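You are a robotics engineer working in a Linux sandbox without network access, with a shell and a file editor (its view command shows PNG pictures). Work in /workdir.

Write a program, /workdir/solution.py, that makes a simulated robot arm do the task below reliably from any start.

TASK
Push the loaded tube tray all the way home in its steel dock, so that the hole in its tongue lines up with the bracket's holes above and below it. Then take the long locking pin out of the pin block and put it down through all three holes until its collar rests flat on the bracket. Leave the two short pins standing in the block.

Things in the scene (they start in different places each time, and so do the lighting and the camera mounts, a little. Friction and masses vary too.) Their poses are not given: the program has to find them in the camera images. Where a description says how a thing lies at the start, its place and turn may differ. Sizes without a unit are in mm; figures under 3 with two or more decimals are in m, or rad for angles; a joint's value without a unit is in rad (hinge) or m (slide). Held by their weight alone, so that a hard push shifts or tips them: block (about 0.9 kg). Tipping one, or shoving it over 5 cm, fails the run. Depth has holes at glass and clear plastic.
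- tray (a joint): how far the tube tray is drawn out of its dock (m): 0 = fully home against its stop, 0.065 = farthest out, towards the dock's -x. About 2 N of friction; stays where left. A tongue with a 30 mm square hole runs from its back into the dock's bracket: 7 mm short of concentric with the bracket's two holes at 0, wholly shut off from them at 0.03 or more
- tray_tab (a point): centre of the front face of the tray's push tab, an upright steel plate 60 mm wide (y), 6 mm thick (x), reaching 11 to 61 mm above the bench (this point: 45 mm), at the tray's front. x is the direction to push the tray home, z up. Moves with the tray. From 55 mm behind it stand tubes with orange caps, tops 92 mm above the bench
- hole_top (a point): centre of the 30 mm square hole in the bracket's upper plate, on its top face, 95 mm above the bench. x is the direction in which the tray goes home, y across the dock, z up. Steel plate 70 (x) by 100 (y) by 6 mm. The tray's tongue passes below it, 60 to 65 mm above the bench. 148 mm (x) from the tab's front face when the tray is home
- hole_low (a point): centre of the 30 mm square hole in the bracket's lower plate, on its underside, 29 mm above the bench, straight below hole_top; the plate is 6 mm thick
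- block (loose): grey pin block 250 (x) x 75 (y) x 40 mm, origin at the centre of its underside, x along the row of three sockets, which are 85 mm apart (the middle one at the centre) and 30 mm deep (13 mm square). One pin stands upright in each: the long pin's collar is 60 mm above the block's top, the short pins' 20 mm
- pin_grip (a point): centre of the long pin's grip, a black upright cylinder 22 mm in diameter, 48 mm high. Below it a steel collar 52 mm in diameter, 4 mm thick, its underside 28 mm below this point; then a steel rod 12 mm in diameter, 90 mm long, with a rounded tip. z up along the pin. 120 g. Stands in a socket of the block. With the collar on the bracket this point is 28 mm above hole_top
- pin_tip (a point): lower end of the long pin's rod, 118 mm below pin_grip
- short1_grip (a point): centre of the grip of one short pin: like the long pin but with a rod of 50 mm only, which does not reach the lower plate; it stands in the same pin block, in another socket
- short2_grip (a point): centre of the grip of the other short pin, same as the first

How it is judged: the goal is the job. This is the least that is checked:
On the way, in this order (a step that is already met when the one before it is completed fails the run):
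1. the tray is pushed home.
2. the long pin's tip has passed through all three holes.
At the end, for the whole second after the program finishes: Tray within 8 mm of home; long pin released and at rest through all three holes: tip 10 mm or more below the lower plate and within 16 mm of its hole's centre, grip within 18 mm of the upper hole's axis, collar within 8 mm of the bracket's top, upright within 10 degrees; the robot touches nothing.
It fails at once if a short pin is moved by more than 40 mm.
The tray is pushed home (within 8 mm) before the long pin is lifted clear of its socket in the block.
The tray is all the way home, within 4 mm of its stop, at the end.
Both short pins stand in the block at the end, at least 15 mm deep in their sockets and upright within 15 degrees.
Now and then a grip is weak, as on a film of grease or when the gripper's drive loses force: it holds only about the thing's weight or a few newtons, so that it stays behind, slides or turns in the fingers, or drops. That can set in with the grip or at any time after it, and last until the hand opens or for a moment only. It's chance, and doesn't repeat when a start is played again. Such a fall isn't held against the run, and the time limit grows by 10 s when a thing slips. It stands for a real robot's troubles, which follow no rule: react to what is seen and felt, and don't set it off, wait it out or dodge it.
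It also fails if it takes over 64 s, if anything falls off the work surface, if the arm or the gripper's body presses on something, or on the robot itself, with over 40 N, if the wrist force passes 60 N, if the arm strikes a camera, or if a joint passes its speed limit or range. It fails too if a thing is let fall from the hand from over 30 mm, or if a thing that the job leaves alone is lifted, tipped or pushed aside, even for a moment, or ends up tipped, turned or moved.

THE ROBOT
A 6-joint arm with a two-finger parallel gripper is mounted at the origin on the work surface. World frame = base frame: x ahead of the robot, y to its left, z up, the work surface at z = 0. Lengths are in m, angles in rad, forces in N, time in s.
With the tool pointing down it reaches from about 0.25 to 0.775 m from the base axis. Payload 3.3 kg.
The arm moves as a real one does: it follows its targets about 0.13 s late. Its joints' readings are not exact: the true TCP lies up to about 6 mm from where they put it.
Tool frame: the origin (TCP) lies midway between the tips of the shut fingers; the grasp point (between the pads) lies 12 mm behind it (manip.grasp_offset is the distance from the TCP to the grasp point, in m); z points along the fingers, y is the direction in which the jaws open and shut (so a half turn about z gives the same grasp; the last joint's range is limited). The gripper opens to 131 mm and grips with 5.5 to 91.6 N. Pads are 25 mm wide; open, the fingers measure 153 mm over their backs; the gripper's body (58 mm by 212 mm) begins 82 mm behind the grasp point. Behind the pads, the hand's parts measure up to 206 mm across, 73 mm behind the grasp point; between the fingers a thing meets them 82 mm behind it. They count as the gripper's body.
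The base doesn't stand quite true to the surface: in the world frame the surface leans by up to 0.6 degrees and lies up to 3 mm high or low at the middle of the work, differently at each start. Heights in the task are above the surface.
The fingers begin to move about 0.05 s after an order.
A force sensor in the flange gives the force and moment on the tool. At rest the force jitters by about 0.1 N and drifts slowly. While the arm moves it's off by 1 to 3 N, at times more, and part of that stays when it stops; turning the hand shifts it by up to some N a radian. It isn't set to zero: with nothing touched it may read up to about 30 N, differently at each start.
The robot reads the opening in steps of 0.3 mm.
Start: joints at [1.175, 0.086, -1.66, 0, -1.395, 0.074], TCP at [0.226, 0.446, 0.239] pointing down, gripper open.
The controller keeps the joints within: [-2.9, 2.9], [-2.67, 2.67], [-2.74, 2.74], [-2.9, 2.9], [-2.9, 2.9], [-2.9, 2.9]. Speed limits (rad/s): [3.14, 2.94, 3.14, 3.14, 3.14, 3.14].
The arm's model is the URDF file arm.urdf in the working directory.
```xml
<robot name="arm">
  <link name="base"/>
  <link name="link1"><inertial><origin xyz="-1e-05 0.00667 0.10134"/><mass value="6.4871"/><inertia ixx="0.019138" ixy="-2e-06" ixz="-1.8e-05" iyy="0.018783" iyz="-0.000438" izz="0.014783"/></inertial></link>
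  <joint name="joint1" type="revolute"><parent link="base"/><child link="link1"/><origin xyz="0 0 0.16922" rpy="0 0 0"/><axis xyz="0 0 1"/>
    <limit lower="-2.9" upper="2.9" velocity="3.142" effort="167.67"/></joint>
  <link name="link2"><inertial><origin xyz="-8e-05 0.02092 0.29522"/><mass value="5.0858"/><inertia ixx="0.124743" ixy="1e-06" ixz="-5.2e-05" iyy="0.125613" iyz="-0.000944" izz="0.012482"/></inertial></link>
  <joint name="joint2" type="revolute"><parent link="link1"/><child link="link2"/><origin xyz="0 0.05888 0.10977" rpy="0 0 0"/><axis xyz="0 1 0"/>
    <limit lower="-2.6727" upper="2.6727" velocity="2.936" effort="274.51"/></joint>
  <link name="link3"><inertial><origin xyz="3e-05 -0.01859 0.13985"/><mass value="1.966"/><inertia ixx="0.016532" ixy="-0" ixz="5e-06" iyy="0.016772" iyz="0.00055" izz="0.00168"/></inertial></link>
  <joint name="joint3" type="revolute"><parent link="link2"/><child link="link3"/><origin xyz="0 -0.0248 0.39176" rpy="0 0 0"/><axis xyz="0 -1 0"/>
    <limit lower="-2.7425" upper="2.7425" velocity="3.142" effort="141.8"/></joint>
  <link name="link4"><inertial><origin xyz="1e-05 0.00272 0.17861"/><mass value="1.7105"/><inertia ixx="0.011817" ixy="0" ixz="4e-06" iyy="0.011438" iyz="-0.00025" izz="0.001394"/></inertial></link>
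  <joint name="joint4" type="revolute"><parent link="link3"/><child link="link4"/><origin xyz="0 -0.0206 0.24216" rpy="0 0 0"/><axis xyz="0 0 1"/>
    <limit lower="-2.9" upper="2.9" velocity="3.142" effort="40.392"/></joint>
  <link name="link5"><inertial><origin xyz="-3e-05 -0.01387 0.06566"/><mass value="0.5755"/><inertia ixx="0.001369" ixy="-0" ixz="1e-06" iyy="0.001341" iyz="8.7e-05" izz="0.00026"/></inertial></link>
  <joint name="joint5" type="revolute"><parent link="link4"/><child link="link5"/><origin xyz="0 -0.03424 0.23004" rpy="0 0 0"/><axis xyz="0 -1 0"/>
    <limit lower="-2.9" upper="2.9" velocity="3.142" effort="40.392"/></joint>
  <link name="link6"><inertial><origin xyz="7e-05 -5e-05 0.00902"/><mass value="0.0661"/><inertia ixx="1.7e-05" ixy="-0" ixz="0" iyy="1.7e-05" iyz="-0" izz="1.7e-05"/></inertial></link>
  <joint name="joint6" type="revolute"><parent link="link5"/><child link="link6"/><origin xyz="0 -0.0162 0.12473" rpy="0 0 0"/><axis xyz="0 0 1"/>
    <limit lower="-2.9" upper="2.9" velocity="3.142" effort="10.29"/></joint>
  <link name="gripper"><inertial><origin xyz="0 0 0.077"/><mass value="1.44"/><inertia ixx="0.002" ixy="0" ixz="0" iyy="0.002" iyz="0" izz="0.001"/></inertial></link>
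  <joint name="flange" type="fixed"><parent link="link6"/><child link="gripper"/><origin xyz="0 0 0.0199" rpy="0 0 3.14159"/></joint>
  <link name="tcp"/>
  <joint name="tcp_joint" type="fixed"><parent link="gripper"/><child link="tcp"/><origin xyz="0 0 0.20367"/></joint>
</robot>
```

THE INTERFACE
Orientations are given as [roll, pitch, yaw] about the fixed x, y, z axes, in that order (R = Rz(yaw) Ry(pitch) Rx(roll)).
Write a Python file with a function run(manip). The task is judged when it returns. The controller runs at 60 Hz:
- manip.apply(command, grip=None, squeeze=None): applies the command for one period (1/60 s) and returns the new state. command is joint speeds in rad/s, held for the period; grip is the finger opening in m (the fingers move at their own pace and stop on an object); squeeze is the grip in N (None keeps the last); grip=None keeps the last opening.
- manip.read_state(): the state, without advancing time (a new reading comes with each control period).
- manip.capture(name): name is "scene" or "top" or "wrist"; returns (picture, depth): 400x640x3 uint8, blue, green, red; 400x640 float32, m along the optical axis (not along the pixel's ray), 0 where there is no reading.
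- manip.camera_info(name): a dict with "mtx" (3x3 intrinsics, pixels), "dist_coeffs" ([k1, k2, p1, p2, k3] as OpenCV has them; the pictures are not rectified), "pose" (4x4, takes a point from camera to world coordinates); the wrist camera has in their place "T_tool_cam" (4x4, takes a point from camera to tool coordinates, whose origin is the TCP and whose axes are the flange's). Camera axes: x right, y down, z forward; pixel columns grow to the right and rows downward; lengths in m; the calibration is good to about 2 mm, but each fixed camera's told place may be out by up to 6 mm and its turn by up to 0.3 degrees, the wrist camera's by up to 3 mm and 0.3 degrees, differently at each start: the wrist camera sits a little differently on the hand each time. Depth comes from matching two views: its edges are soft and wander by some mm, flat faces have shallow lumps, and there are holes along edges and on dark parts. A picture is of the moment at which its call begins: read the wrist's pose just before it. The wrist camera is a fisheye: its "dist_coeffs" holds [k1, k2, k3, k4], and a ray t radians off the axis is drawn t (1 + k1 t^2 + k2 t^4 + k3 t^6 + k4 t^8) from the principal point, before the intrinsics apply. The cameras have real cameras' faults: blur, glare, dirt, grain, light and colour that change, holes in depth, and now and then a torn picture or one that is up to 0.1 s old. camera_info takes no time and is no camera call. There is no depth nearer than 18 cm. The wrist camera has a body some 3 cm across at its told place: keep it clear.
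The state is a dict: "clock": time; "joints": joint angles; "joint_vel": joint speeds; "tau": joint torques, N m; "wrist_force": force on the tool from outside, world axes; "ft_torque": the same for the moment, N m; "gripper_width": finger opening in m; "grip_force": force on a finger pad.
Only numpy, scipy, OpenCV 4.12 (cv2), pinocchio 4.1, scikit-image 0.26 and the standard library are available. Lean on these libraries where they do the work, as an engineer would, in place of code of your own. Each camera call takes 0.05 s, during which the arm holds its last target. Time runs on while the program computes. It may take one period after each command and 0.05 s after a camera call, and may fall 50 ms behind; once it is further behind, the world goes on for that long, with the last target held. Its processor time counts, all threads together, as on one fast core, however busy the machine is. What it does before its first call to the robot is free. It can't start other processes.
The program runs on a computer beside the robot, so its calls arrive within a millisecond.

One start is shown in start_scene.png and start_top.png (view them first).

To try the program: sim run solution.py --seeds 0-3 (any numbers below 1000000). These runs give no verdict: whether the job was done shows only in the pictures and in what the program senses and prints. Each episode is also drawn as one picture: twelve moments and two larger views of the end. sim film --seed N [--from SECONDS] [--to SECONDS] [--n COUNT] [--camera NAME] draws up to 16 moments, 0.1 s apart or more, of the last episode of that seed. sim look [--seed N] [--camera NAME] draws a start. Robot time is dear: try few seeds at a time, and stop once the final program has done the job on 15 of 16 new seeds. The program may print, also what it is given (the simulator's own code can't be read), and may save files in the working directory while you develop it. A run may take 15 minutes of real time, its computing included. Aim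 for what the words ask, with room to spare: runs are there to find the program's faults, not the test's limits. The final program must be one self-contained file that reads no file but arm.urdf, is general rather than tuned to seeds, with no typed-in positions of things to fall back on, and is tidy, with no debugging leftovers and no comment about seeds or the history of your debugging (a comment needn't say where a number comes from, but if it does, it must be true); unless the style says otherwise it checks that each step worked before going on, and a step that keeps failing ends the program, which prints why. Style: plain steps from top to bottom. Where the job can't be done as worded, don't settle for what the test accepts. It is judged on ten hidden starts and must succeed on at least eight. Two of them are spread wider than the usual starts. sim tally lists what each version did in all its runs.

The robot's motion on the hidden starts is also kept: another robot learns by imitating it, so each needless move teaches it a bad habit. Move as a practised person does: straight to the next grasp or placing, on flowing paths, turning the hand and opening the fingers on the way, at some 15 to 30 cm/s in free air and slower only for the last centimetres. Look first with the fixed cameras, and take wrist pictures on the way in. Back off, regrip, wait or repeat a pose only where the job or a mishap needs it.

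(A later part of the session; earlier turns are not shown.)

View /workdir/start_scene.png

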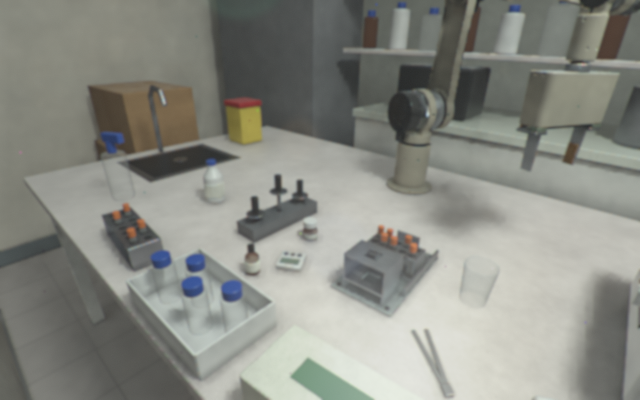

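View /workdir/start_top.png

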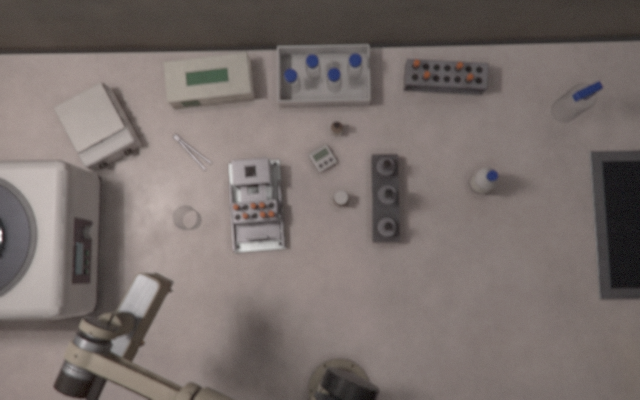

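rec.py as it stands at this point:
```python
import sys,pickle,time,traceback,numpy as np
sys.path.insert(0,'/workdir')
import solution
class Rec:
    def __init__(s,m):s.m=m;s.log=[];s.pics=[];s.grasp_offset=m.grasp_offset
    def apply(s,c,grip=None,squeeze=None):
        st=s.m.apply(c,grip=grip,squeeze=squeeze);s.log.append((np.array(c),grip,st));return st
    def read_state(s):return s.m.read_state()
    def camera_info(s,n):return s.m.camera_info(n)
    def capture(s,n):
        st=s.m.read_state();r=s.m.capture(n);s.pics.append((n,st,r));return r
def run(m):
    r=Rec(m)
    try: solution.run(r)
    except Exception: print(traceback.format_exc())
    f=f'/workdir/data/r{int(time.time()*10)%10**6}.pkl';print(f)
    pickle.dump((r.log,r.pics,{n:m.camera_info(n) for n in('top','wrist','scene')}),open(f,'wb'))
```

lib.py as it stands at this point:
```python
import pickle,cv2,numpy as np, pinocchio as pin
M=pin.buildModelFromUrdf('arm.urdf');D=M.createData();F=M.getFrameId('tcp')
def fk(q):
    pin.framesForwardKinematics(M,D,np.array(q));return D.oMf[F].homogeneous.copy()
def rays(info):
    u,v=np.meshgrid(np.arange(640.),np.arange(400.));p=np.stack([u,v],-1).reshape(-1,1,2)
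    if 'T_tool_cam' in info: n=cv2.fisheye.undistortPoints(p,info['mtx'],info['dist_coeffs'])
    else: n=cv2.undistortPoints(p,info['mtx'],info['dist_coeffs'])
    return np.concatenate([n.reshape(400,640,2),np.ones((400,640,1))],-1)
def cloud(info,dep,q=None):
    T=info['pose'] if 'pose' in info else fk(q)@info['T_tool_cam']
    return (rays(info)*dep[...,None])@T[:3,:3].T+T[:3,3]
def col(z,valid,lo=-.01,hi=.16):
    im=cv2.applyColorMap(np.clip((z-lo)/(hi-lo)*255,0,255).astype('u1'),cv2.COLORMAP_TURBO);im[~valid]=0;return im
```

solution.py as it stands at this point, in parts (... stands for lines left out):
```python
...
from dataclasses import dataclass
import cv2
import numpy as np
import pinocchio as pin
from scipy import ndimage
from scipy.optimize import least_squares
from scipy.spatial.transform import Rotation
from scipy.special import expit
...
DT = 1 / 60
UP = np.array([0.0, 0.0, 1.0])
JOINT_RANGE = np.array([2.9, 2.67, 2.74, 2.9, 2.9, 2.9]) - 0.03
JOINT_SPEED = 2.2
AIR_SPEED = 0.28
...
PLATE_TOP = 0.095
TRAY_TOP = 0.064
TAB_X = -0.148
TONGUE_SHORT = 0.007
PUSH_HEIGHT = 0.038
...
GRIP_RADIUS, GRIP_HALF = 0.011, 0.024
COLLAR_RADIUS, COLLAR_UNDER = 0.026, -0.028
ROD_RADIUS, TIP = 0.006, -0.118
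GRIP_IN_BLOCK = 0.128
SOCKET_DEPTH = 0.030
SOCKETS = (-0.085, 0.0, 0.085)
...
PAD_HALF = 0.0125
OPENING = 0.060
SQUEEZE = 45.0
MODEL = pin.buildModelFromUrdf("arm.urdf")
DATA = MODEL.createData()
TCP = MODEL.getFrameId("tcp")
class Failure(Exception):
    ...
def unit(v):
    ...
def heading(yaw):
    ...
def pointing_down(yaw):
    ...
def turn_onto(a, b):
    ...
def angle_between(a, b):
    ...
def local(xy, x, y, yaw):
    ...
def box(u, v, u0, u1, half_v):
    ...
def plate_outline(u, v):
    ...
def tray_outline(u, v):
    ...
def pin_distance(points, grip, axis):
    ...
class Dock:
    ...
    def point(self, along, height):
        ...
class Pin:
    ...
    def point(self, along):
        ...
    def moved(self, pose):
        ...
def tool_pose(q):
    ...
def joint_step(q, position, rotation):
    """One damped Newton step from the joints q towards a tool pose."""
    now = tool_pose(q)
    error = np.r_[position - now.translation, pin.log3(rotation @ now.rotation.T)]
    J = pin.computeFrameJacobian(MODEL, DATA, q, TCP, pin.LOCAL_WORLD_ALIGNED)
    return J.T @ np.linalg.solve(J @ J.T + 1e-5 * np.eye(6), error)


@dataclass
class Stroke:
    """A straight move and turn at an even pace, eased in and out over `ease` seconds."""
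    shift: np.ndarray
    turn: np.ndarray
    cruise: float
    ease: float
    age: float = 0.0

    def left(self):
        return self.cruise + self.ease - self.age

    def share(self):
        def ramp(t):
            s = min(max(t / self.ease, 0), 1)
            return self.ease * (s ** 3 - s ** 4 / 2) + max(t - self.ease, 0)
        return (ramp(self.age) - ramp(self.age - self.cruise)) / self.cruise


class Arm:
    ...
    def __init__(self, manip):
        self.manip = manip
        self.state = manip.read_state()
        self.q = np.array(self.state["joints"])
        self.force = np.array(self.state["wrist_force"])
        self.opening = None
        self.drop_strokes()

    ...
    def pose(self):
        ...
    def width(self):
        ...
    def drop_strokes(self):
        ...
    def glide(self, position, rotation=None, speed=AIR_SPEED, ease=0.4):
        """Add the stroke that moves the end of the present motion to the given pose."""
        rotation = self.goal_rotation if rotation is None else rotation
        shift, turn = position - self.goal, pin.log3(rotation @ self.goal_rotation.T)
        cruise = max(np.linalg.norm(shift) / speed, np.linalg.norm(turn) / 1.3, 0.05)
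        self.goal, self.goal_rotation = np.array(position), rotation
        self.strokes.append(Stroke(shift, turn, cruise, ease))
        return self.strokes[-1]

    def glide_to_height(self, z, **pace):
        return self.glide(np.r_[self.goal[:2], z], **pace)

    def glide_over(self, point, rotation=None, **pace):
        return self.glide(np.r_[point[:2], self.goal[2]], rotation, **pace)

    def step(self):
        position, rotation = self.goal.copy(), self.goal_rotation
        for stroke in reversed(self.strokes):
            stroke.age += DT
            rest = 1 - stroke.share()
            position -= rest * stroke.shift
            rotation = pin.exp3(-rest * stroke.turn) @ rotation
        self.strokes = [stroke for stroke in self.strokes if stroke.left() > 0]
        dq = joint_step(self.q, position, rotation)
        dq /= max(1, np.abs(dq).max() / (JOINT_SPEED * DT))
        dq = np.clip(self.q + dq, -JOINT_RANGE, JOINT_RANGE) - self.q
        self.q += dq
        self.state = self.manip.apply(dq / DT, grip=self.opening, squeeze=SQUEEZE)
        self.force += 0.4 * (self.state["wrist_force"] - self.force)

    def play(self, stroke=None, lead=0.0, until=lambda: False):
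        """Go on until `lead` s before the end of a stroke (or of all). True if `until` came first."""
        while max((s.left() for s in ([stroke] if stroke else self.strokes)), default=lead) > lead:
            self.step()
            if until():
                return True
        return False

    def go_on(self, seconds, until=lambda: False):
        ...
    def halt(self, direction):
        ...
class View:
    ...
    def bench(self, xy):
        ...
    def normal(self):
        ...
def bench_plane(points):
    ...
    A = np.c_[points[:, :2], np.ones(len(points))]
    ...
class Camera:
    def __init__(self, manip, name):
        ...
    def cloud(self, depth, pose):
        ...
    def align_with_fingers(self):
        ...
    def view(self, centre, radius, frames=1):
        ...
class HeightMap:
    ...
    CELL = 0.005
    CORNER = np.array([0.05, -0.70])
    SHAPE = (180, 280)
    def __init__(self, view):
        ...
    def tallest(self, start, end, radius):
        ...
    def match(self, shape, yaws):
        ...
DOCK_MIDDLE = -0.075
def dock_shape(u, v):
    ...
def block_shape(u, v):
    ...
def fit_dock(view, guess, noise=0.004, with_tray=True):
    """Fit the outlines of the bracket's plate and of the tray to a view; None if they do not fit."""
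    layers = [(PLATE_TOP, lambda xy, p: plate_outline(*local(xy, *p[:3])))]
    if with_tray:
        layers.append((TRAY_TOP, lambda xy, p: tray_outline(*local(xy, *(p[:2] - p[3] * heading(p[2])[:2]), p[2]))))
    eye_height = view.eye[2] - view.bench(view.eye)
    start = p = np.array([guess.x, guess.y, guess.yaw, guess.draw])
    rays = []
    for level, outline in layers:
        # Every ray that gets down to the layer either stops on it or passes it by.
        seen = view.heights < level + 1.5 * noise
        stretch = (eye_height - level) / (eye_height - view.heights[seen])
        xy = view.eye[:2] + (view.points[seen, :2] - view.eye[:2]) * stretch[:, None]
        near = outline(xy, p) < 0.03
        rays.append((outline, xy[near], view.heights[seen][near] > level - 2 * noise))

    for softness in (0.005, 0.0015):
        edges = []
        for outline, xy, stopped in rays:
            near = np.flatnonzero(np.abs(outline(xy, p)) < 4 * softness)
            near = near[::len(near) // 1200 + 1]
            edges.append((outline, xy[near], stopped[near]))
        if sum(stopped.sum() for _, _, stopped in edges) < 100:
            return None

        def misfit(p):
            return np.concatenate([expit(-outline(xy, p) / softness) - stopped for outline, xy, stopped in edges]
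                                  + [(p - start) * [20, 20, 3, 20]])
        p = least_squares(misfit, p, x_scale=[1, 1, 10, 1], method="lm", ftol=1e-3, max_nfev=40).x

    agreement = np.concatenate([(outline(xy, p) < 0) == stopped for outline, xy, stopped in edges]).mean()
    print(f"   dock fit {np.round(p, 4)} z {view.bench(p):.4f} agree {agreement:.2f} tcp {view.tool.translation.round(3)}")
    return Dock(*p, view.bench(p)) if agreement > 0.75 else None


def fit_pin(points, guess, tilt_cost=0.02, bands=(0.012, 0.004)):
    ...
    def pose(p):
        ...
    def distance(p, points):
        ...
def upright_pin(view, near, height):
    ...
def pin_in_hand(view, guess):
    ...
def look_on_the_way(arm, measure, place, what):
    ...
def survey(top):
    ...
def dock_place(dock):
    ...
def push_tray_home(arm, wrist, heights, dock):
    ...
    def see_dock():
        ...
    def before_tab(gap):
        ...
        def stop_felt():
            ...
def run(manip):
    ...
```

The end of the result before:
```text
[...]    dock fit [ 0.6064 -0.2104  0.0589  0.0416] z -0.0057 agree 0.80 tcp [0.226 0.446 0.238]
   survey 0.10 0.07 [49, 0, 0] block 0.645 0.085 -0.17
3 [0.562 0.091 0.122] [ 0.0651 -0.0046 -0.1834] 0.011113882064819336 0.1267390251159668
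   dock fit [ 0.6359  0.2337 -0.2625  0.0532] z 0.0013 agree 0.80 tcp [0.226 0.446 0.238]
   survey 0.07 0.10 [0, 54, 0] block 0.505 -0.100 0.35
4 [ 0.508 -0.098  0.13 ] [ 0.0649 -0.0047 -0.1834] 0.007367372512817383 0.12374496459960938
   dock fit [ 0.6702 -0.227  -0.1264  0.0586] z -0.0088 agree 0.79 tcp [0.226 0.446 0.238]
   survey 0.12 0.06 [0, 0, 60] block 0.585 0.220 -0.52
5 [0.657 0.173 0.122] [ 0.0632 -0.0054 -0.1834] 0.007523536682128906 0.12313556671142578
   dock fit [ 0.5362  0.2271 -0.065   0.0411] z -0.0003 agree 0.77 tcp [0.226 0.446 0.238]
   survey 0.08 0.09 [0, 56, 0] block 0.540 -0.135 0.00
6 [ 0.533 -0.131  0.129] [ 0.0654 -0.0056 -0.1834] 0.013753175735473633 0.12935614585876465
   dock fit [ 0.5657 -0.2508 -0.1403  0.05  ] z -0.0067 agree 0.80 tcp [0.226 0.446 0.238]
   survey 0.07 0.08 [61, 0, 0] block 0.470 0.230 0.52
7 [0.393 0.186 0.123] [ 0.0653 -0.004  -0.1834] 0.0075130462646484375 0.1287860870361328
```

```bash
cd /workdir; sed -i 's/agreement > 0.75/agreement > 0.65/' solution.py; sim run rec.py --seeds 0-1
```

```text
seed 0: stopped at 64.00 s: out of time (64.0 s, 0.1 s of it while the program computed)
  peaks (forces smoothed over 0.04 s; joint_speed as a share of its limit): {'wrist_N': 1.51, 'joint_speed': 0.3}
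  printed:
       dock fit [ 0.5973  0.2529 -0.3018  0.0522] z 0.0098 agree 0.77 tcp [0.226 0.446 0.238]
       survey 0.07 0.05 [0, 53, 0] block 0.495 -0.095 0.52
    t 0.25 [ 0.49156031 -0.09393463  0.13570669]
seed 1: stopped at 64.00 s: out of time (64.0 s, 0.1 s of it while the program computed)
  peaks (forces smoothed over 0.04 s; joint_speed as a share of its limit): {'wrist_N': 1.58, 'joint_speed': 0.24}
  printed:
       dock fit [ 0.6671 -0.0964  0.2625  0.0473] z -0.0012 agree 0.75 tcp [0.226 0.446 0.238]
       survey 0.06 0.09 [48, 0, 0] block 0.570 0.300 -0.17
    t 0.25 [0.48856306 0.32069026 0.12958581]
seed 0 drawn, picture: /workdir/pics/film_11_0.png
seed 1 drawn, picture: /workdir/pics/film_11_1.png
2 run
```

```bash
cd /workdir; python - <<'E'
s=open('solution.py').read()
s=s.replace('''    age: float = 0.0

    def left(self):
        return self.cruise + self.ease - self.age

    def share(self):''','''    start: float

    @property
    def end(self):
        return self.start + self.cruise + self.ease

    def share(self, time):''')
s=s.replace("(ramp(self.age) - ramp(self.age - self.cruise))","(ramp(time - self.start) - ramp(time - self.start - self.cruise))")
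s=s.replace("Stroke(shift, turn, cruise, ease)","Stroke(shift, turn, cruise, ease, self.time)")
s=s.replace("        self.opening = None\n","        self.opening = None\n        self.time = 0.0\n")
s=s.replace("""    def step(self):
""","""    def step(self):
        self.time += DT
""").replace("            stroke.age += DT\n","").replace("stroke.share()","stroke.share(self.time)").replace("stroke.left() > 0]","stroke.end > self.time]")
s=s.replace('''        while max((s.left() for s in ([stroke] if stroke else self.strokes)), default=lead) > lead:
            self.step()
            if until():
                return True
        return False
''','''        end = stroke.end if stroke else max((s.end for s in self.strokes), default=self.time)
        return self.go_on(end - lead - self.time, until)
''')
open('solution.py','w').write(s)
E
sim run rec.py --seeds 0-1
```

```text
seed 0: ran (14.92 s, 0.12 s of it while the program computed)
  peaks (forces smoothed over 0.04 s; joint_speed as a share of its limit): {'wrist_N': 14.85, 'joint_speed': 0.3}
  printed:
       dock fit [ 0.5973  0.2529 -0.3018  0.0522] z 0.0098 agree 0.77 tcp [0.226 0.446 0.238]
       survey 0.07 0.05 [0, 53, 0] block 0.495 -0.095 0.52
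    t 0.2667 [ 0.49156031 -0.09393463  0.13570669]
       dock fit [ 0.5891  0.2537 -0.2864  0.0536] z -0.0016 agree 0.95 tcp [0.374 0.324 0.21 ]
       dock fit [ 0.5889  0.2534 -0.2867  0.0536] z -0.0014 agree 0.95 tcp [0.376 0.324 0.198]
       push felt True at 0.0028 t 4.18
       dock fit [ 5.900e-01  2.531e-01 -2.866e-01 -4.000e-04] z -0.0008 agree 0.96 tcp [0.428 0.3   0.099]
       dock fit [ 0.5893  0.2534 -0.2855 -0.0011] z -0.0009 agree 0.96 tcp [0.429 0.301 0.124]
    guess [ 0.48329178 -0.0944853   0.12495529]
       pin [ 0.4853 -0.0905  0.1263] [ 0.015 -0.009  1.   ] n 848 h 0.1282 tcp [ 0.482 -0.091  0.199]
       pin [ 0.4847 -0.0908  0.1263] [ 0.004 -0.007  1.   ] n 871 h 0.1281 tcp [ 0.485 -0.094  0.194]
    grasp 8.1667 0.021183 45.10580079630017
       held [ 0.0005 -0.0004 -0.0116] [ 0.014 -0.004 -1.   ] n 882/932 tcp [ 0.485 -0.091  0.18 ]
       held [ 0.0006 -0.0002 -0.0116] [ 0.021 -0.006 -1.   ] n 900/915 tcp [0.586 0.254 0.248]
       dock fit [ 0.5892  0.254  -0.2807 -0.0011] z -0.0008 agree 0.93 tcp [0.586 0.254 0.248]
       held [ 0.0006 -0.0002 -0.0116] [ 0.016 -0.003 -1.   ] n 899/923 tcp [0.586 0.254 0.247]
       dock fit [ 0.5892  0.2538 -0.2762 -0.0011] z -0.0007 agree 0.94 tcp [0.586 0.254 0.247]
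    seat True [0.00088984 0.00023112 0.00152195] 12.5667
       pin [0.5914 0.2545 0.1235] [0.01  0.017 1.   ] n 1226 h 0.1240 tcp [0.586 0.255 0.18 ]
    /workdir/data/r138079.pkl
seed 1: ran (16.66 s, 0.11 s of it while the program computed)
  peaks (forces smoothed over 0.04 s; joint_speed as a share of its limit): {'wrist_N': 14.96, 'joint_speed': 0.24}
  printed:
       dock fit [ 0.6671 -0.0964  0.2625  0.0473] z -0.0012 agree 0.75 tcp [0.226 0.446 0.238]
       survey 0.06 0.09 [48, 0, 0] block 0.570 0.300 -0.17
    t 0.2583 [0.48856306 0.32069026 0.12958581]
       dock fit [ 0.6689 -0.1049  0.2717  0.0478] z -0.0059 agree 0.95 tcp [ 0.445 -0.153  0.195]
       dock fit [ 0.669  -0.1052  0.2736  0.0477] z -0.0058 agree 0.94 tcp [ 0.449 -0.155  0.186]
       push felt True at 0.0026 t 5.31
       dock fit [ 6.704e-01 -1.056e-01  2.710e-01 -6.000e-04] z -0.0055 agree 0.96 tcp [ 0.507 -0.15   0.095]
       dock fit [ 0.6697 -0.1057  0.271  -0.0014] z -0.0055 agree 0.95 tcp [ 0.508 -0.15   0.12 ]
    guess [0.49127754 0.3107942  0.12521212]
       pin [0.4867 0.308  0.1245] [0.023 0.    1.   ] n 842 h 0.1278 tcp [0.492 0.307 0.194]
       pin [0.487  0.3082 0.1243] [0.008 0.    1.   ] n 902 h 0.1276 tcp [0.493 0.31  0.188]
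    grasp 9.5417 0.021183 45.196682810783386
       held [-0.0005 -0.0001 -0.0112] [ 0.018  0.008 -1.   ] n 865/930 tcp [0.487 0.308 0.175]
       held [-0.0004 -0.0001 -0.0112] [ 0.019  0.008 -1.   ] n 868/879 tcp [ 0.666 -0.105  0.244]
       dock fit [ 0.6706 -0.1056  0.269  -0.0014] z -0.0051 agree 0.93 tcp [ 0.666 -0.105  0.244]
       held [-0.0004  0.0001 -0.0112] [ 0.021  0.008 -1.   ] n 854/876 tcp [ 0.666 -0.106  0.242]
       dock fit [ 0.6704 -0.1056  0.2605 -0.0014] z -0.0051 agree 0.94 tcp [ 0.666 -0.106  0.242]
    seat True [ 0.00090719 -0.0001686   0.00063088] 14.3083
       pin [ 0.6705 -0.1061  0.1186] [0.002 0.004 1.   ] n 1199 h 0.1237 tcp [ 0.669 -0.106  0.175]
    /workdir/data/r138091.pkl
seed 0 drawn, picture: /workdir/pics/film_13_0.png
seed 1 drawn, picture: /workdir/pics/film_13_1.png
2 run
```

View /workdir/pics/film_13_0.png

```bash
cd /workdir; cat > tr.py <<'E'
from lib import *
import sys
log,pics,info=pickle.load(open(sys.argv[1],'rb'))
a,b,n=float(sys.argv[2]),float(sys.argv[3]),int(sys.argv[4]);pv=None
for i,(c,g,s) in enumerate(log):
    p=fk(s['joints'])[:3,3]*1e3
    if a<=s['clock']<=b and i%n==0 and pv is not None: print(f"{s['clock']:.2f}",p.round(1),'v',int(np.linalg.norm(p-pv[0])/(s['clock']-pv[1])),s['wrist_force'].round(1),s['ft_torque'].round(2),round(s['gripper_width']*1e3,1),round(s['grip_force'],1))
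    pv=p,s['clock']
E
cat > wp.py <<'E'
from lib import *
import sys
log,pics,info=pickle.load(open(sys.argv[1],'rb'))
a,b=float(sys.argv[2]),float(sys.argv[3]);ims=[]
for n,s,(im,dep) in pics:
    if a<=s['clock']<=b:
        P=cloud(info[n],dep,s['joints']);x=np.hstack([im[:290],col(P[...,2],dep>0,-.01,float(sys.argv[4]) if len(sys.argv)>4 else .26)[:290]]);cv2.putText(x,f"{s['clock']:.2f}",(5,280),0,.7,(0,0,255),2);ims.append(x)
if len(ims)%2:ims.append(ims[0]*0)
cv2.imwrite('a.png',np.vstack([np.hstack(ims[i:i+2]) for i in range(0,len(ims),2)][:6]))
E
python tr.py data/r138079.pkl 0 14 6; python wp.py data/r138079.pkl 7 20
```

View /workdir/a.png

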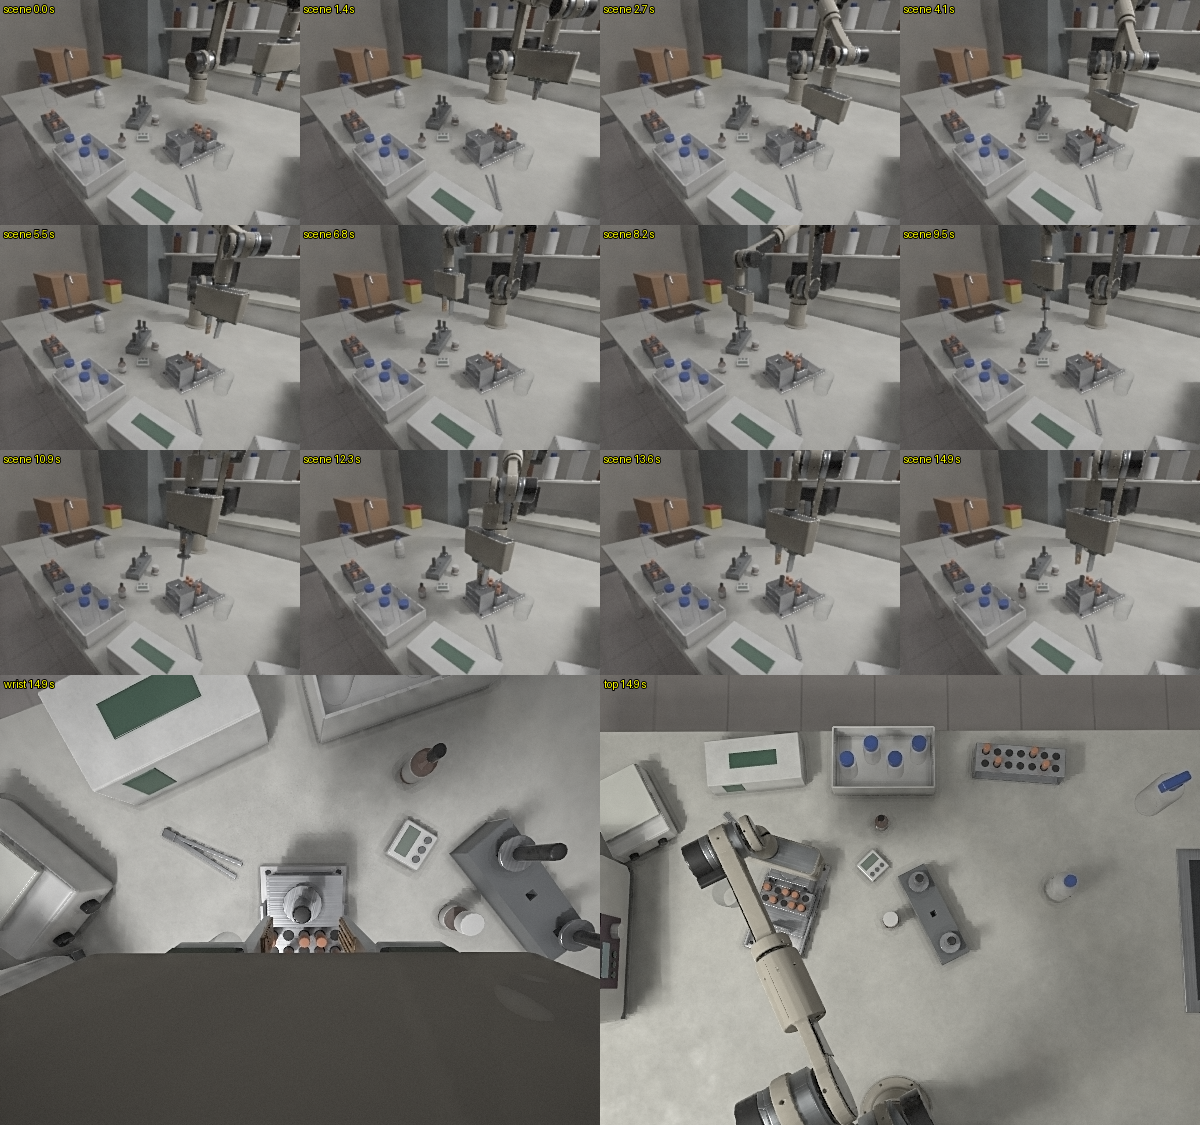

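```text
0.38 [226.2 445.6 238.1] v 0 [ 2.8  4.8 -8.4] [ 0.11 -0.15 -0.06] 123.1 0.0
0.48 [226.7 445.4 238.1] v 19 [ 2.2  5.1 -9. ] [ 0.14 -0.09 -0.05] 101.9 0.0
0.58 [231.5 442.7 238.1] v 81 [ 0.4  6.1 -8.7] [ 0.18 -0.08 -0.05] 78.9 0.0
0.68 [240.7 435.6 235.1] v 148 [ 0.9  6.1 -7.7] [ 0.16 -0.11 -0.05] 55.6 0.0
0.78 [253.2 425.  230.4] v 181 [ 2.1  5.1 -7.9] [ 0.11 -0.14 -0.05] 32.2 0.0
0.88 [267.  413.5 225.5] v 187 [ 3.3  3.5 -9. ] [ 0.06 -0.17 -0.05] 8.9 0.0
0.98 [280.9 402.  220.6] v 187 [ 4.1  3.2 -9.6] [ 0.06 -0.19 -0.06] 1.2 0.0
1.08 [294.7 390.4 216.2] v 184 [ 5.2  4.8 -8.1] [ 0.04 -0.2  -0.05] 0.3 0.0
1.18 [308.5 378.9 213.6] v 181 [ 6.4  2.5 -8.6] [ 0.03 -0.19 -0.06] 0.3 0.0
1.28 [322.4 367.5 213. ] v 180 [ 5.2  2.7 -7.9] [ 0.02 -0.21 -0.05] 0.3 0.0
1.38 [335.9 355.6 213. ] v 180 [ 7.5  3.6 -8.2] [-0.01 -0.21 -0.06] 0.3 0.0
1.48 [348.7 343.2 212.5] v 175 [ 7.2  1.1 -7.8] [-0.08 -0.19 -0.06] 0.3 0.0
1.58 [360.6 332.9 212.3] v 142 [ 7.6  0.8 -7.9] [-0.1  -0.25 -0.07] 0.3 0.0
1.68 [369.1 326.  211.8] v 85 [ 7.2 -0.6 -8.1] [-0.13 -0.24 -0.06] 0.3 0.0
1.78 [374.4 324.1 209.6] v 56 [ 6.1 -0.4 -7.3] [-0.12 -0.22 -0.06] 0.3 0.0
1.93 [375.9 323.9 198. ] v 100 [ 7.8 -0.4 -7. ] [-0.1  -0.17 -0.06] 0.3 0.0
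2.08 [374.9 322.8 180.9] v 108 [ 6.6 -0.9 -7.6] [-0.11 -0.17 -0.05] 0.3 0.0
2.18 [375.  322.8 166.7] v 174 [ 6.5  0.2 -7.1] [-0.05 -0.22 -0.06] 0.3 0.0
2.28 [373.2 321.  144.5] v 256 [ 8.2  1.  -6.7] [-0.06 -0.21 -0.06] 0.3 0.0
2.38 [370.8 318.6 116.8] v 286 [ 6.2 -1.2 -9.2] [-0.09 -0.16 -0.06] 0.3 0.0
2.48 [369.5 317.3  90. ] v 250 [ 6.4 -0.9 -9.4] [-0.1  -0.18 -0.06] 0.3 0.0
2.58 [369.1 317.   68.3] v 195 [ 7.  -0.3 -8.7] [-0.07 -0.2  -0.07] 0.3 0.0
2.68 [369.1 316.9  51.7] v 145 [ 6.9 -0.4 -9.7] [-0.09 -0.2  -0.06] 0.3 0.0
2.78 [368.9 316.7  40.9] v 78 [  7.9  -0.3 -10.5] [-0.08 -0.18 -0.06] 0.3 0.0
2.88 [369.3 317.   36.8] v 25 [ 6.8 -0.2 -8.4] [-0.02 -0.17 -0.06] 0.3 0.0
2.98 [372.2 315.5  35.6] v 62 [ 5.9 -0.7 -8.5] [-0.08 -0.1  -0.06] 0.3 0.0
3.08 [381.5 314.8  36.4] v 108 [ 7.3  0.7 -7.9] [-0.07 -0.17 -0.06] 0.3 0.0
3.18 [391.4 312.9  36.8] v 97 [ 4.5 -1.5 -7. ] [-0.23  0.35 -0.07] 0.3 1.2
3.28 [400.4 310.2  36.8] v 93 [ 4.6  0.8 -9. ] [ 0.21  0.36 -0.04] 0.3 1.4
3.38 [409.2 307.6  36.7] v 91 [  4.7   2.2 -10.4] [ 0.51  0.28 -0.03] 0.3 1.4
3.48 [417.7 304.9  36.8] v 86 [ 5.   3.1 -9.7] [ 0.51  0.26 -0.01] 0.3 1.3
3.58 [424.9 302.7  36.9] v 65 [ 5.6  1.9 -9.1] [ 0.48  0.16 -0.02] 0.3 1.2
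3.68 [429.4 301.2  36.9] v 35 [ 5.8  2.1 -8.5] [ 0.44  0.13 -0.02] 0.3 1.1
3.78 [431.5 300.3  36.9] v 17 [ 5.4  1.5 -8.8] [ 0.43  0.15 -0.03] 0.3 1.1
3.88 [433.  299.7  37. ] v 16 [ 5.5  1.7 -9.3] [ 0.4   0.18 -0.03] 0.3 1.1
3.98 [434.7 299.2  37. ] v 17 [ 4.9  1.9 -9.1] [ 0.39  0.2  -0.03] 0.3 1.1
4.08 [436.4 298.7  37. ] v 18 [ 5.1  1.5 -9.2] [ 0.36  0.2  -0.02] 0.3 1.1
4.18 [437.7 298.3  37. ] v 2 [-4.7  9.  -4.7] [2.01 2.29 0.07] 0.3 7.0
4.28 [437.7 298.3  37. ] v 0 [-4.9  6.2 -2.4] [1.31 2.33 0.01] 0.3 6.7
4.38 [437.6 298.4  36.9] v 3 [ 1.7  2.8 -3.1] [ 0.6   0.88 -0.01] 0.3 3.0
4.48 [434.9 297.8  36.3] v 45 [ 7.4 -0.2 -8.5] [-0.09 -0.23 -0.06] 0.3 0.0
4.58 [430.5 298.4  36.4] v 37 [ 6.7 -0.7 -9.2] [-0.1  -0.13 -0.06] 0.3 0.0
4.68 [429.9 300.1  40.1] v 55 [ 7.3 -0.7 -8.4] [-0.01 -0.26 -0.06] 0.3 0.0
4.78 [427.  298.7  48.5] v 121 [  6.   -1.3 -10.5] [-0.12 -0.14 -0.06] 0.3 0.0
4.88 [426.7 298.9  65. ] v 192 [ 7.5 -1.2 -8.5] [-0.07 -0.19 -0.06] 0.3 0.0
4.98 [427.6 299.8  85.3] v 206 [ 8.4 -0.6 -7.8] [-0.08 -0.2  -0.06] 0.3 0.0
5.13 [428.3 300.3 114.9] v 171 [ 5.5 -1.  -8.3] [-0.1  -0.18 -0.06] 0.3 0.0
5.28 [428.  300.2 135.4] v 133 [ 7.4 -1.2 -8.3] [-0.11 -0.16 -0.06] 0.3 0.0
5.38 [427.9 300.1 148. ] v 140 [ 7.2  0.3 -9.4] [-0.04 -0.21 -0.06] 11.7 0.0
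5.48 [427.1 298.5 164.9] v 187 [ 6.2  0.1 -8.7] [ 0.04 -0.15 -0.06] 33.5 0.0
5.58 [428.9 289.5 182.2] v 208 [ 6.   1.5 -6.9] [ 0.08 -0.16 -0.06] 54.3 0.0
5.68 [434.  271.  195.7] v 251 [ 7.9  1.7 -5.8] [ 0.01 -0.19 -0.06] 59.3 0.0
5.78 [438.7 245.3 201.4] v 280 [ 7.7 -1.6 -6.5] [-0.05 -0.19 -0.06] 59.9 0.0
5.88 [442.1 217.1 201.9] v 286 [ 7.1 -1.6 -6.7] [-0.07 -0.18 -0.06] 59.9 0.0
5.98 [445.7 188.9 201.7] v 284 [ 7.9  0.5 -7.4] [-0.06 -0.17 -0.06] 59.9 0.0
6.08 [449.5 160.9 201.7] v 282 [ 7.1  1.  -8.8] [-0.06 -0.17 -0.06] 59.9 0.0
6.18 [453.4 133.  201.7] v 282 [ 6.5 -0.4 -7.1] [-0.07 -0.18 -0.06] 59.9 0.0
6.28 [457.4 105.2 201.7] v 282 [ 5.2 -0.5 -8.1] [-0.06 -0.18 -0.06] 59.9 0.0
6.38 [461.3  77.4 201.7] v 282 [ 6.7 -0.7 -8.3] [-0.07 -0.17 -0.06] 59.9 0.0
6.48 [465.   49.5 201.8] v 282 [ 6.  -0.9 -8.5] [-0.06 -0.2  -0.06] 59.9 0.0
6.58 [467.4  21.5 201.7] v 281 [ 5.7 -1.1 -8.6] [-0.06 -0.14 -0.06] 59.9 0.0
6.68 [470.8  -6.2 201.8] v 280 [ 9.  -0.5 -7.6] [-0.06 -0.17 -0.07] 59.9 0.0
6.78 [475.1 -33.8 202. ] v 278 [ 6.4 -1.2 -8.6] [-0.09 -0.17 -0.05] 59.9 0.0
6.88 [479.1 -59.7 202. ] v 244 [ 8.2 -1.2 -6.6] [-0.15 -0.21 -0.06] 59.9 0.0
6.98 [482.  -79.4 201.7] v 162 [ 7.4 -1.5 -7.8] [-0.18 -0.2  -0.06] 59.9 0.0
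7.08 [482.6 -89.8 199.9] v 74 [ 7.8 -1.2 -7.6] [-0.16 -0.22 -0.06] 59.9 0.0
7.23 [484.7 -93.6 194.8] v 42 [ 7.5  0.4 -7.8] [-0.07 -0.22 -0.06] 59.9 0.0
7.38 [484.3 -93.8 184.7] v 74 [ 7.  -0.4 -7.8] [-0.06 -0.17 -0.06] 59.9 0.0
7.48 [484.4 -94.  175.8] v 108 [ 7.2  0.2 -7.3] [-0.07 -0.2  -0.06] 59.9 0.0
7.58 [484.6 -94.  161.7] v 163 [ 8.2 -0.3 -8.2] [-0.06 -0.19 -0.07] 59.9 0.0
7.68 [484.3 -93.9 144. ] v 182 [ 5.8 -0.5 -8. ] [-0.07 -0.19 -0.05] 59.9 0.0
7.78 [483.6 -93.9 127.5] v 145 [ 7.4  0.3 -9.7] [-0.08 -0.19 -0.06] 59.9 0.0
7.88 [483.3 -93.2 117.6] v 64 [ 6.9 -0.2 -8.6] [-0.07 -0.18 -0.06] 59.9 0.0
7.98 [484.2 -92.4 115.2] v 14 [ 6.7 -0.7 -8.8] [-0.06 -0.18 -0.06] 57.4 0.0
8.08 [484.9 -91.8 115.2] v 6 [ 7.4 -0.1 -8.2] [-0.06 -0.2  -0.06] 38.4 0.0
8.18 [485.1 -91.4 115.2] v 2 [ 7.2 -0.7 -7.9] [-0.05 -0.2  -0.06] 21.2 44.9
8.28 [485.1 -91.2 115.2] v 1 [ 6.7 -1.1 -8. ] [-0.27 -0.12 -0.06] 21.2 44.9
8.38 [485.2 -91.1 115.2] v 0 [ 6.5 -1.3 -7.8] [-0.37 -0.11 -0.05] 21.2 44.9
8.48 [483.9 -91.  116.4] v 43 [  8.6  -3.5 -11.2] [-0.9  -0.69 -0.06] 21.2 45.0
8.58 [482.9 -90.8 125.4] v 126 [  8.6  -0.7 -12.5] [-0.21 -0.69 -0.05] 21.2 44.9
8.68 [483.8 -90.9 141.2] v 174 [  7.1  -1.  -11. ] [-0.06 -0.19 -0.06] 21.2 44.9
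8.78 [484.4 -90.8 159.1] v 181 [ 8.9 -0.2 -9.8] [-0.06 -0.2  -0.06] 21.2 44.9
8.88 [484.6 -90.8 177.2] v 181 [  6.8  -0.3 -10.4] [-0.06 -0.18 -0.05] 21.2 44.9
9.03 [485.6 -90.9 200.7] v 116 [ 7.6 -1.4 -7.9] [-0.09 -0.24 -0.06] 21.2 44.9
9.13 [484.6 -89.8 213.1] v 140 [ 6.8 -1.5 -9.6] [-0.13 -0.13 -0.06] 21.2 44.9
9.23 [486.7 -83.8 227.5] v 172 [ 6.3 -1.8 -9.8] [-0.21 -0.13 -0.06] 21.2 44.9
9.33 [491.9 -69.  239.2] v 222 [ 7.7 -2.1 -9.8] [-0.2  -0.17 -0.06] 21.2 44.9
9.43 [498.9 -46.2 247.2] v 268 [ 6.9 -0.3 -7.3] [-0.13 -0.14 -0.06] 21.2 44.9
9.53 [506.5 -19.9 249.7] v 280 [ 7.7 -0.6 -9.7] [-0.08 -0.17 -0.06] 21.2 44.9
9.63 [514.    7.1 249.6] v 281 [ 8.5 -1.4 -9. ] [-0.07 -0.16 -0.05] 21.2 44.9
9.73 [521.7  34.1 249.4] v 281 [ 7.  -0.6 -9.9] [-0.07 -0.17 -0.06] 21.2 44.9
9.83 [529.6  61.  249.5] v 281 [ 7.1 -0.  -9.1] [-0.07 -0.18 -0.06] 21.2 44.9
9.93 [537.4  87.9 249.6] v 281 [  5.8   0.3 -10.5] [-0.08 -0.15 -0.06] 21.2 44.9
10.03 [545.3 114.8 249.7] v 281 [  7.6   1.7 -11. ] [-0.07 -0.17 -0.05] 21.2 44.9
10.13 [553.1 141.7 249.8] v 281 [  7.9  -0.1 -11.6] [-0.08 -0.18 -0.07] 21.2 44.9
10.23 [560.9 168.6 249.9] v 281 [ 5.2  0.9 -9.2] [-0.08 -0.17 -0.06] 21.2 44.9
10.33 [568.8 195.5 250. ] v 280 [  7.8  -0.9 -10.5] [-0.07 -0.17 -0.06] 21.2 44.9
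10.43 [576.3 221.  249.9] v 252 [ 7.9  0.6 -9.4] [ 0.   -0.19 -0.06] 21.2 44.9
10.53 [582.2 241.  249.5] v 172 [ 8.1  0.5 -8.9] [ 0.06 -0.21 -0.05] 21.2 44.9
10.63 [585.2 251.9 248.7] v 71 [ 8.2 -0.2 -9.1] [ 0.05 -0.22 -0.06] 21.2 44.9
10.78 [585.8 254.4 246.9] v 5 [ 6.7 -0.6 -9.2] [-0.06 -0.18 -0.06] 21.2 44.9
10.93 [585.8 254.4 246.1] v 12 [ 6.7 -0.9 -8.9] [-0.08 -0.13 -0.05] 21.2 44.9
11.03 [586.7 254.9 241.5] v 73 [ 7.4 -0.9 -7.8] [-0.05 -0.19 -0.06] 21.2 44.9
11.13 [586.1 255.  230.2] v 131 [ 6.9 -0.8 -8.9] [-0.05 -0.19 -0.06] 21.2 44.9
11.23 [584.7 254.2 218.3] v 107 [ 6.4  0.4 -9.8] [-0.08 -0.14 -0.07] 21.2 44.9
11.33 [585.  254.5 209.1] v 86 [ 6.2 -0.5 -9.7] [-0.06 -0.16 -0.05] 21.2 44.9
11.43 [585.7 254.8 200.4] v 94 [  7.4  -0.7 -10. ] [-0.06 -0.16 -0.06] 21.2 44.9
11.53 [585.9 254.9 189.9] v 110 [ 6.9 -0.8 -9.1] [-0.06 -0.15 -0.06] 21.2 44.9
11.63 [585.8 254.9 178.8] v 110 [ 6.8 -1.1 -8. ] [-0.07 -0.14 -0.05] 21.2 44.9
11.73 [585.8 254.8 168.1] v 105 [ 8.1 -1.3 -9. ] [-0.06 -0.16 -0.06] 21.2 44.9
11.83 [585.7 254.8 157.8] v 101 [ 6.5 -0.9 -9.6] [-0.07 -0.16 -0.05] 21.2 44.9
11.93 [585.8 254.8 147.8] v 100 [ 8.4 -1.  -9.1] [-0.06 -0.16 -0.06] 21.2 44.9
12.03 [585.8 254.8 137.7] v 100 [ 6.9 -1.1 -9.9] [-0.06 -0.16 -0.06] 21.2 44.9
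12.13 [585.7 254.8 127.9] v 94 [  7.2  -0.5 -10.1] [-0.06 -0.16 -0.06] 21.2 44.9
12.23 [585.4 254.7 119.9] v 67 [ 7.  -0.1 -9.3] [-0.06 -0.15 -0.06] 21.2 44.9
12.33 [585.4 254.6 115.4] v 30 [ 7.2  0.2 -9.1] [-0.06 -0.15 -0.05] 21.2 44.9
12.43 [585.8 254.8 113.6] v 14 [ 6.8 -0.1 -9.2] [-0.06 -0.15 -0.07] 21.2 44.9
12.53 [586.1 254.9 112.3] v 10 [ 6.8  0.2 -2. ] [-0.12 -0.09 -0.07] 21.2 44.9
12.63 [586.8 255.  112.1] v 9 [ 8.1  0.2 -4.8] [-0.06 -0.29 -0.06] 22.1 0.4
12.73 [586.7 254.9 111.6] v 0 [ 7.  -0.1 -8. ] [-0.06 -0.17 -0.06] 39.3 0.0
12.83 [586.7 254.9 111.6] v 0 [ 7.3 -0.2 -7.9] [-0.05 -0.17 -0.06] 56.5 0.0
12.93 [586.5 254.8 111.6] v 8 [ 7.3 -0.1 -8.1] [-0.06 -0.18 -0.06] 59.6 0.0
13.03 [584.9 254.  111.6] v 27 [ 7.6 -0.4 -8. ] [-0.06 -0.2  -0.06] 59.9 0.0
13.13 [582.9 252.9 115.4] v 82 [ 6.7 -0.7 -9.7] [-0.08 -0.14 -0.06] 59.9 0.0
13.23 [583.7 253.3 130. ] v 187 [  7.   -0.1 -10.1] [-0.07 -0.16 -0.06] 59.9 0.0
13.33 [585.3 254.1 150.5] v 204 [ 7.3 -0.2 -8.1] [-0.06 -0.16 -0.05] 59.9 0.0
13.43 [586.2 254.5 168. ] v 150 [ 6.4  0.1 -6.5] [-0.07 -0.16 -0.05] 59.9 0.0
13.53 [586.5 254.7 178.6] v 73 [ 7.   0.8 -8. ] [-0.06 -0.17 -0.06] 59.9 0.0
```

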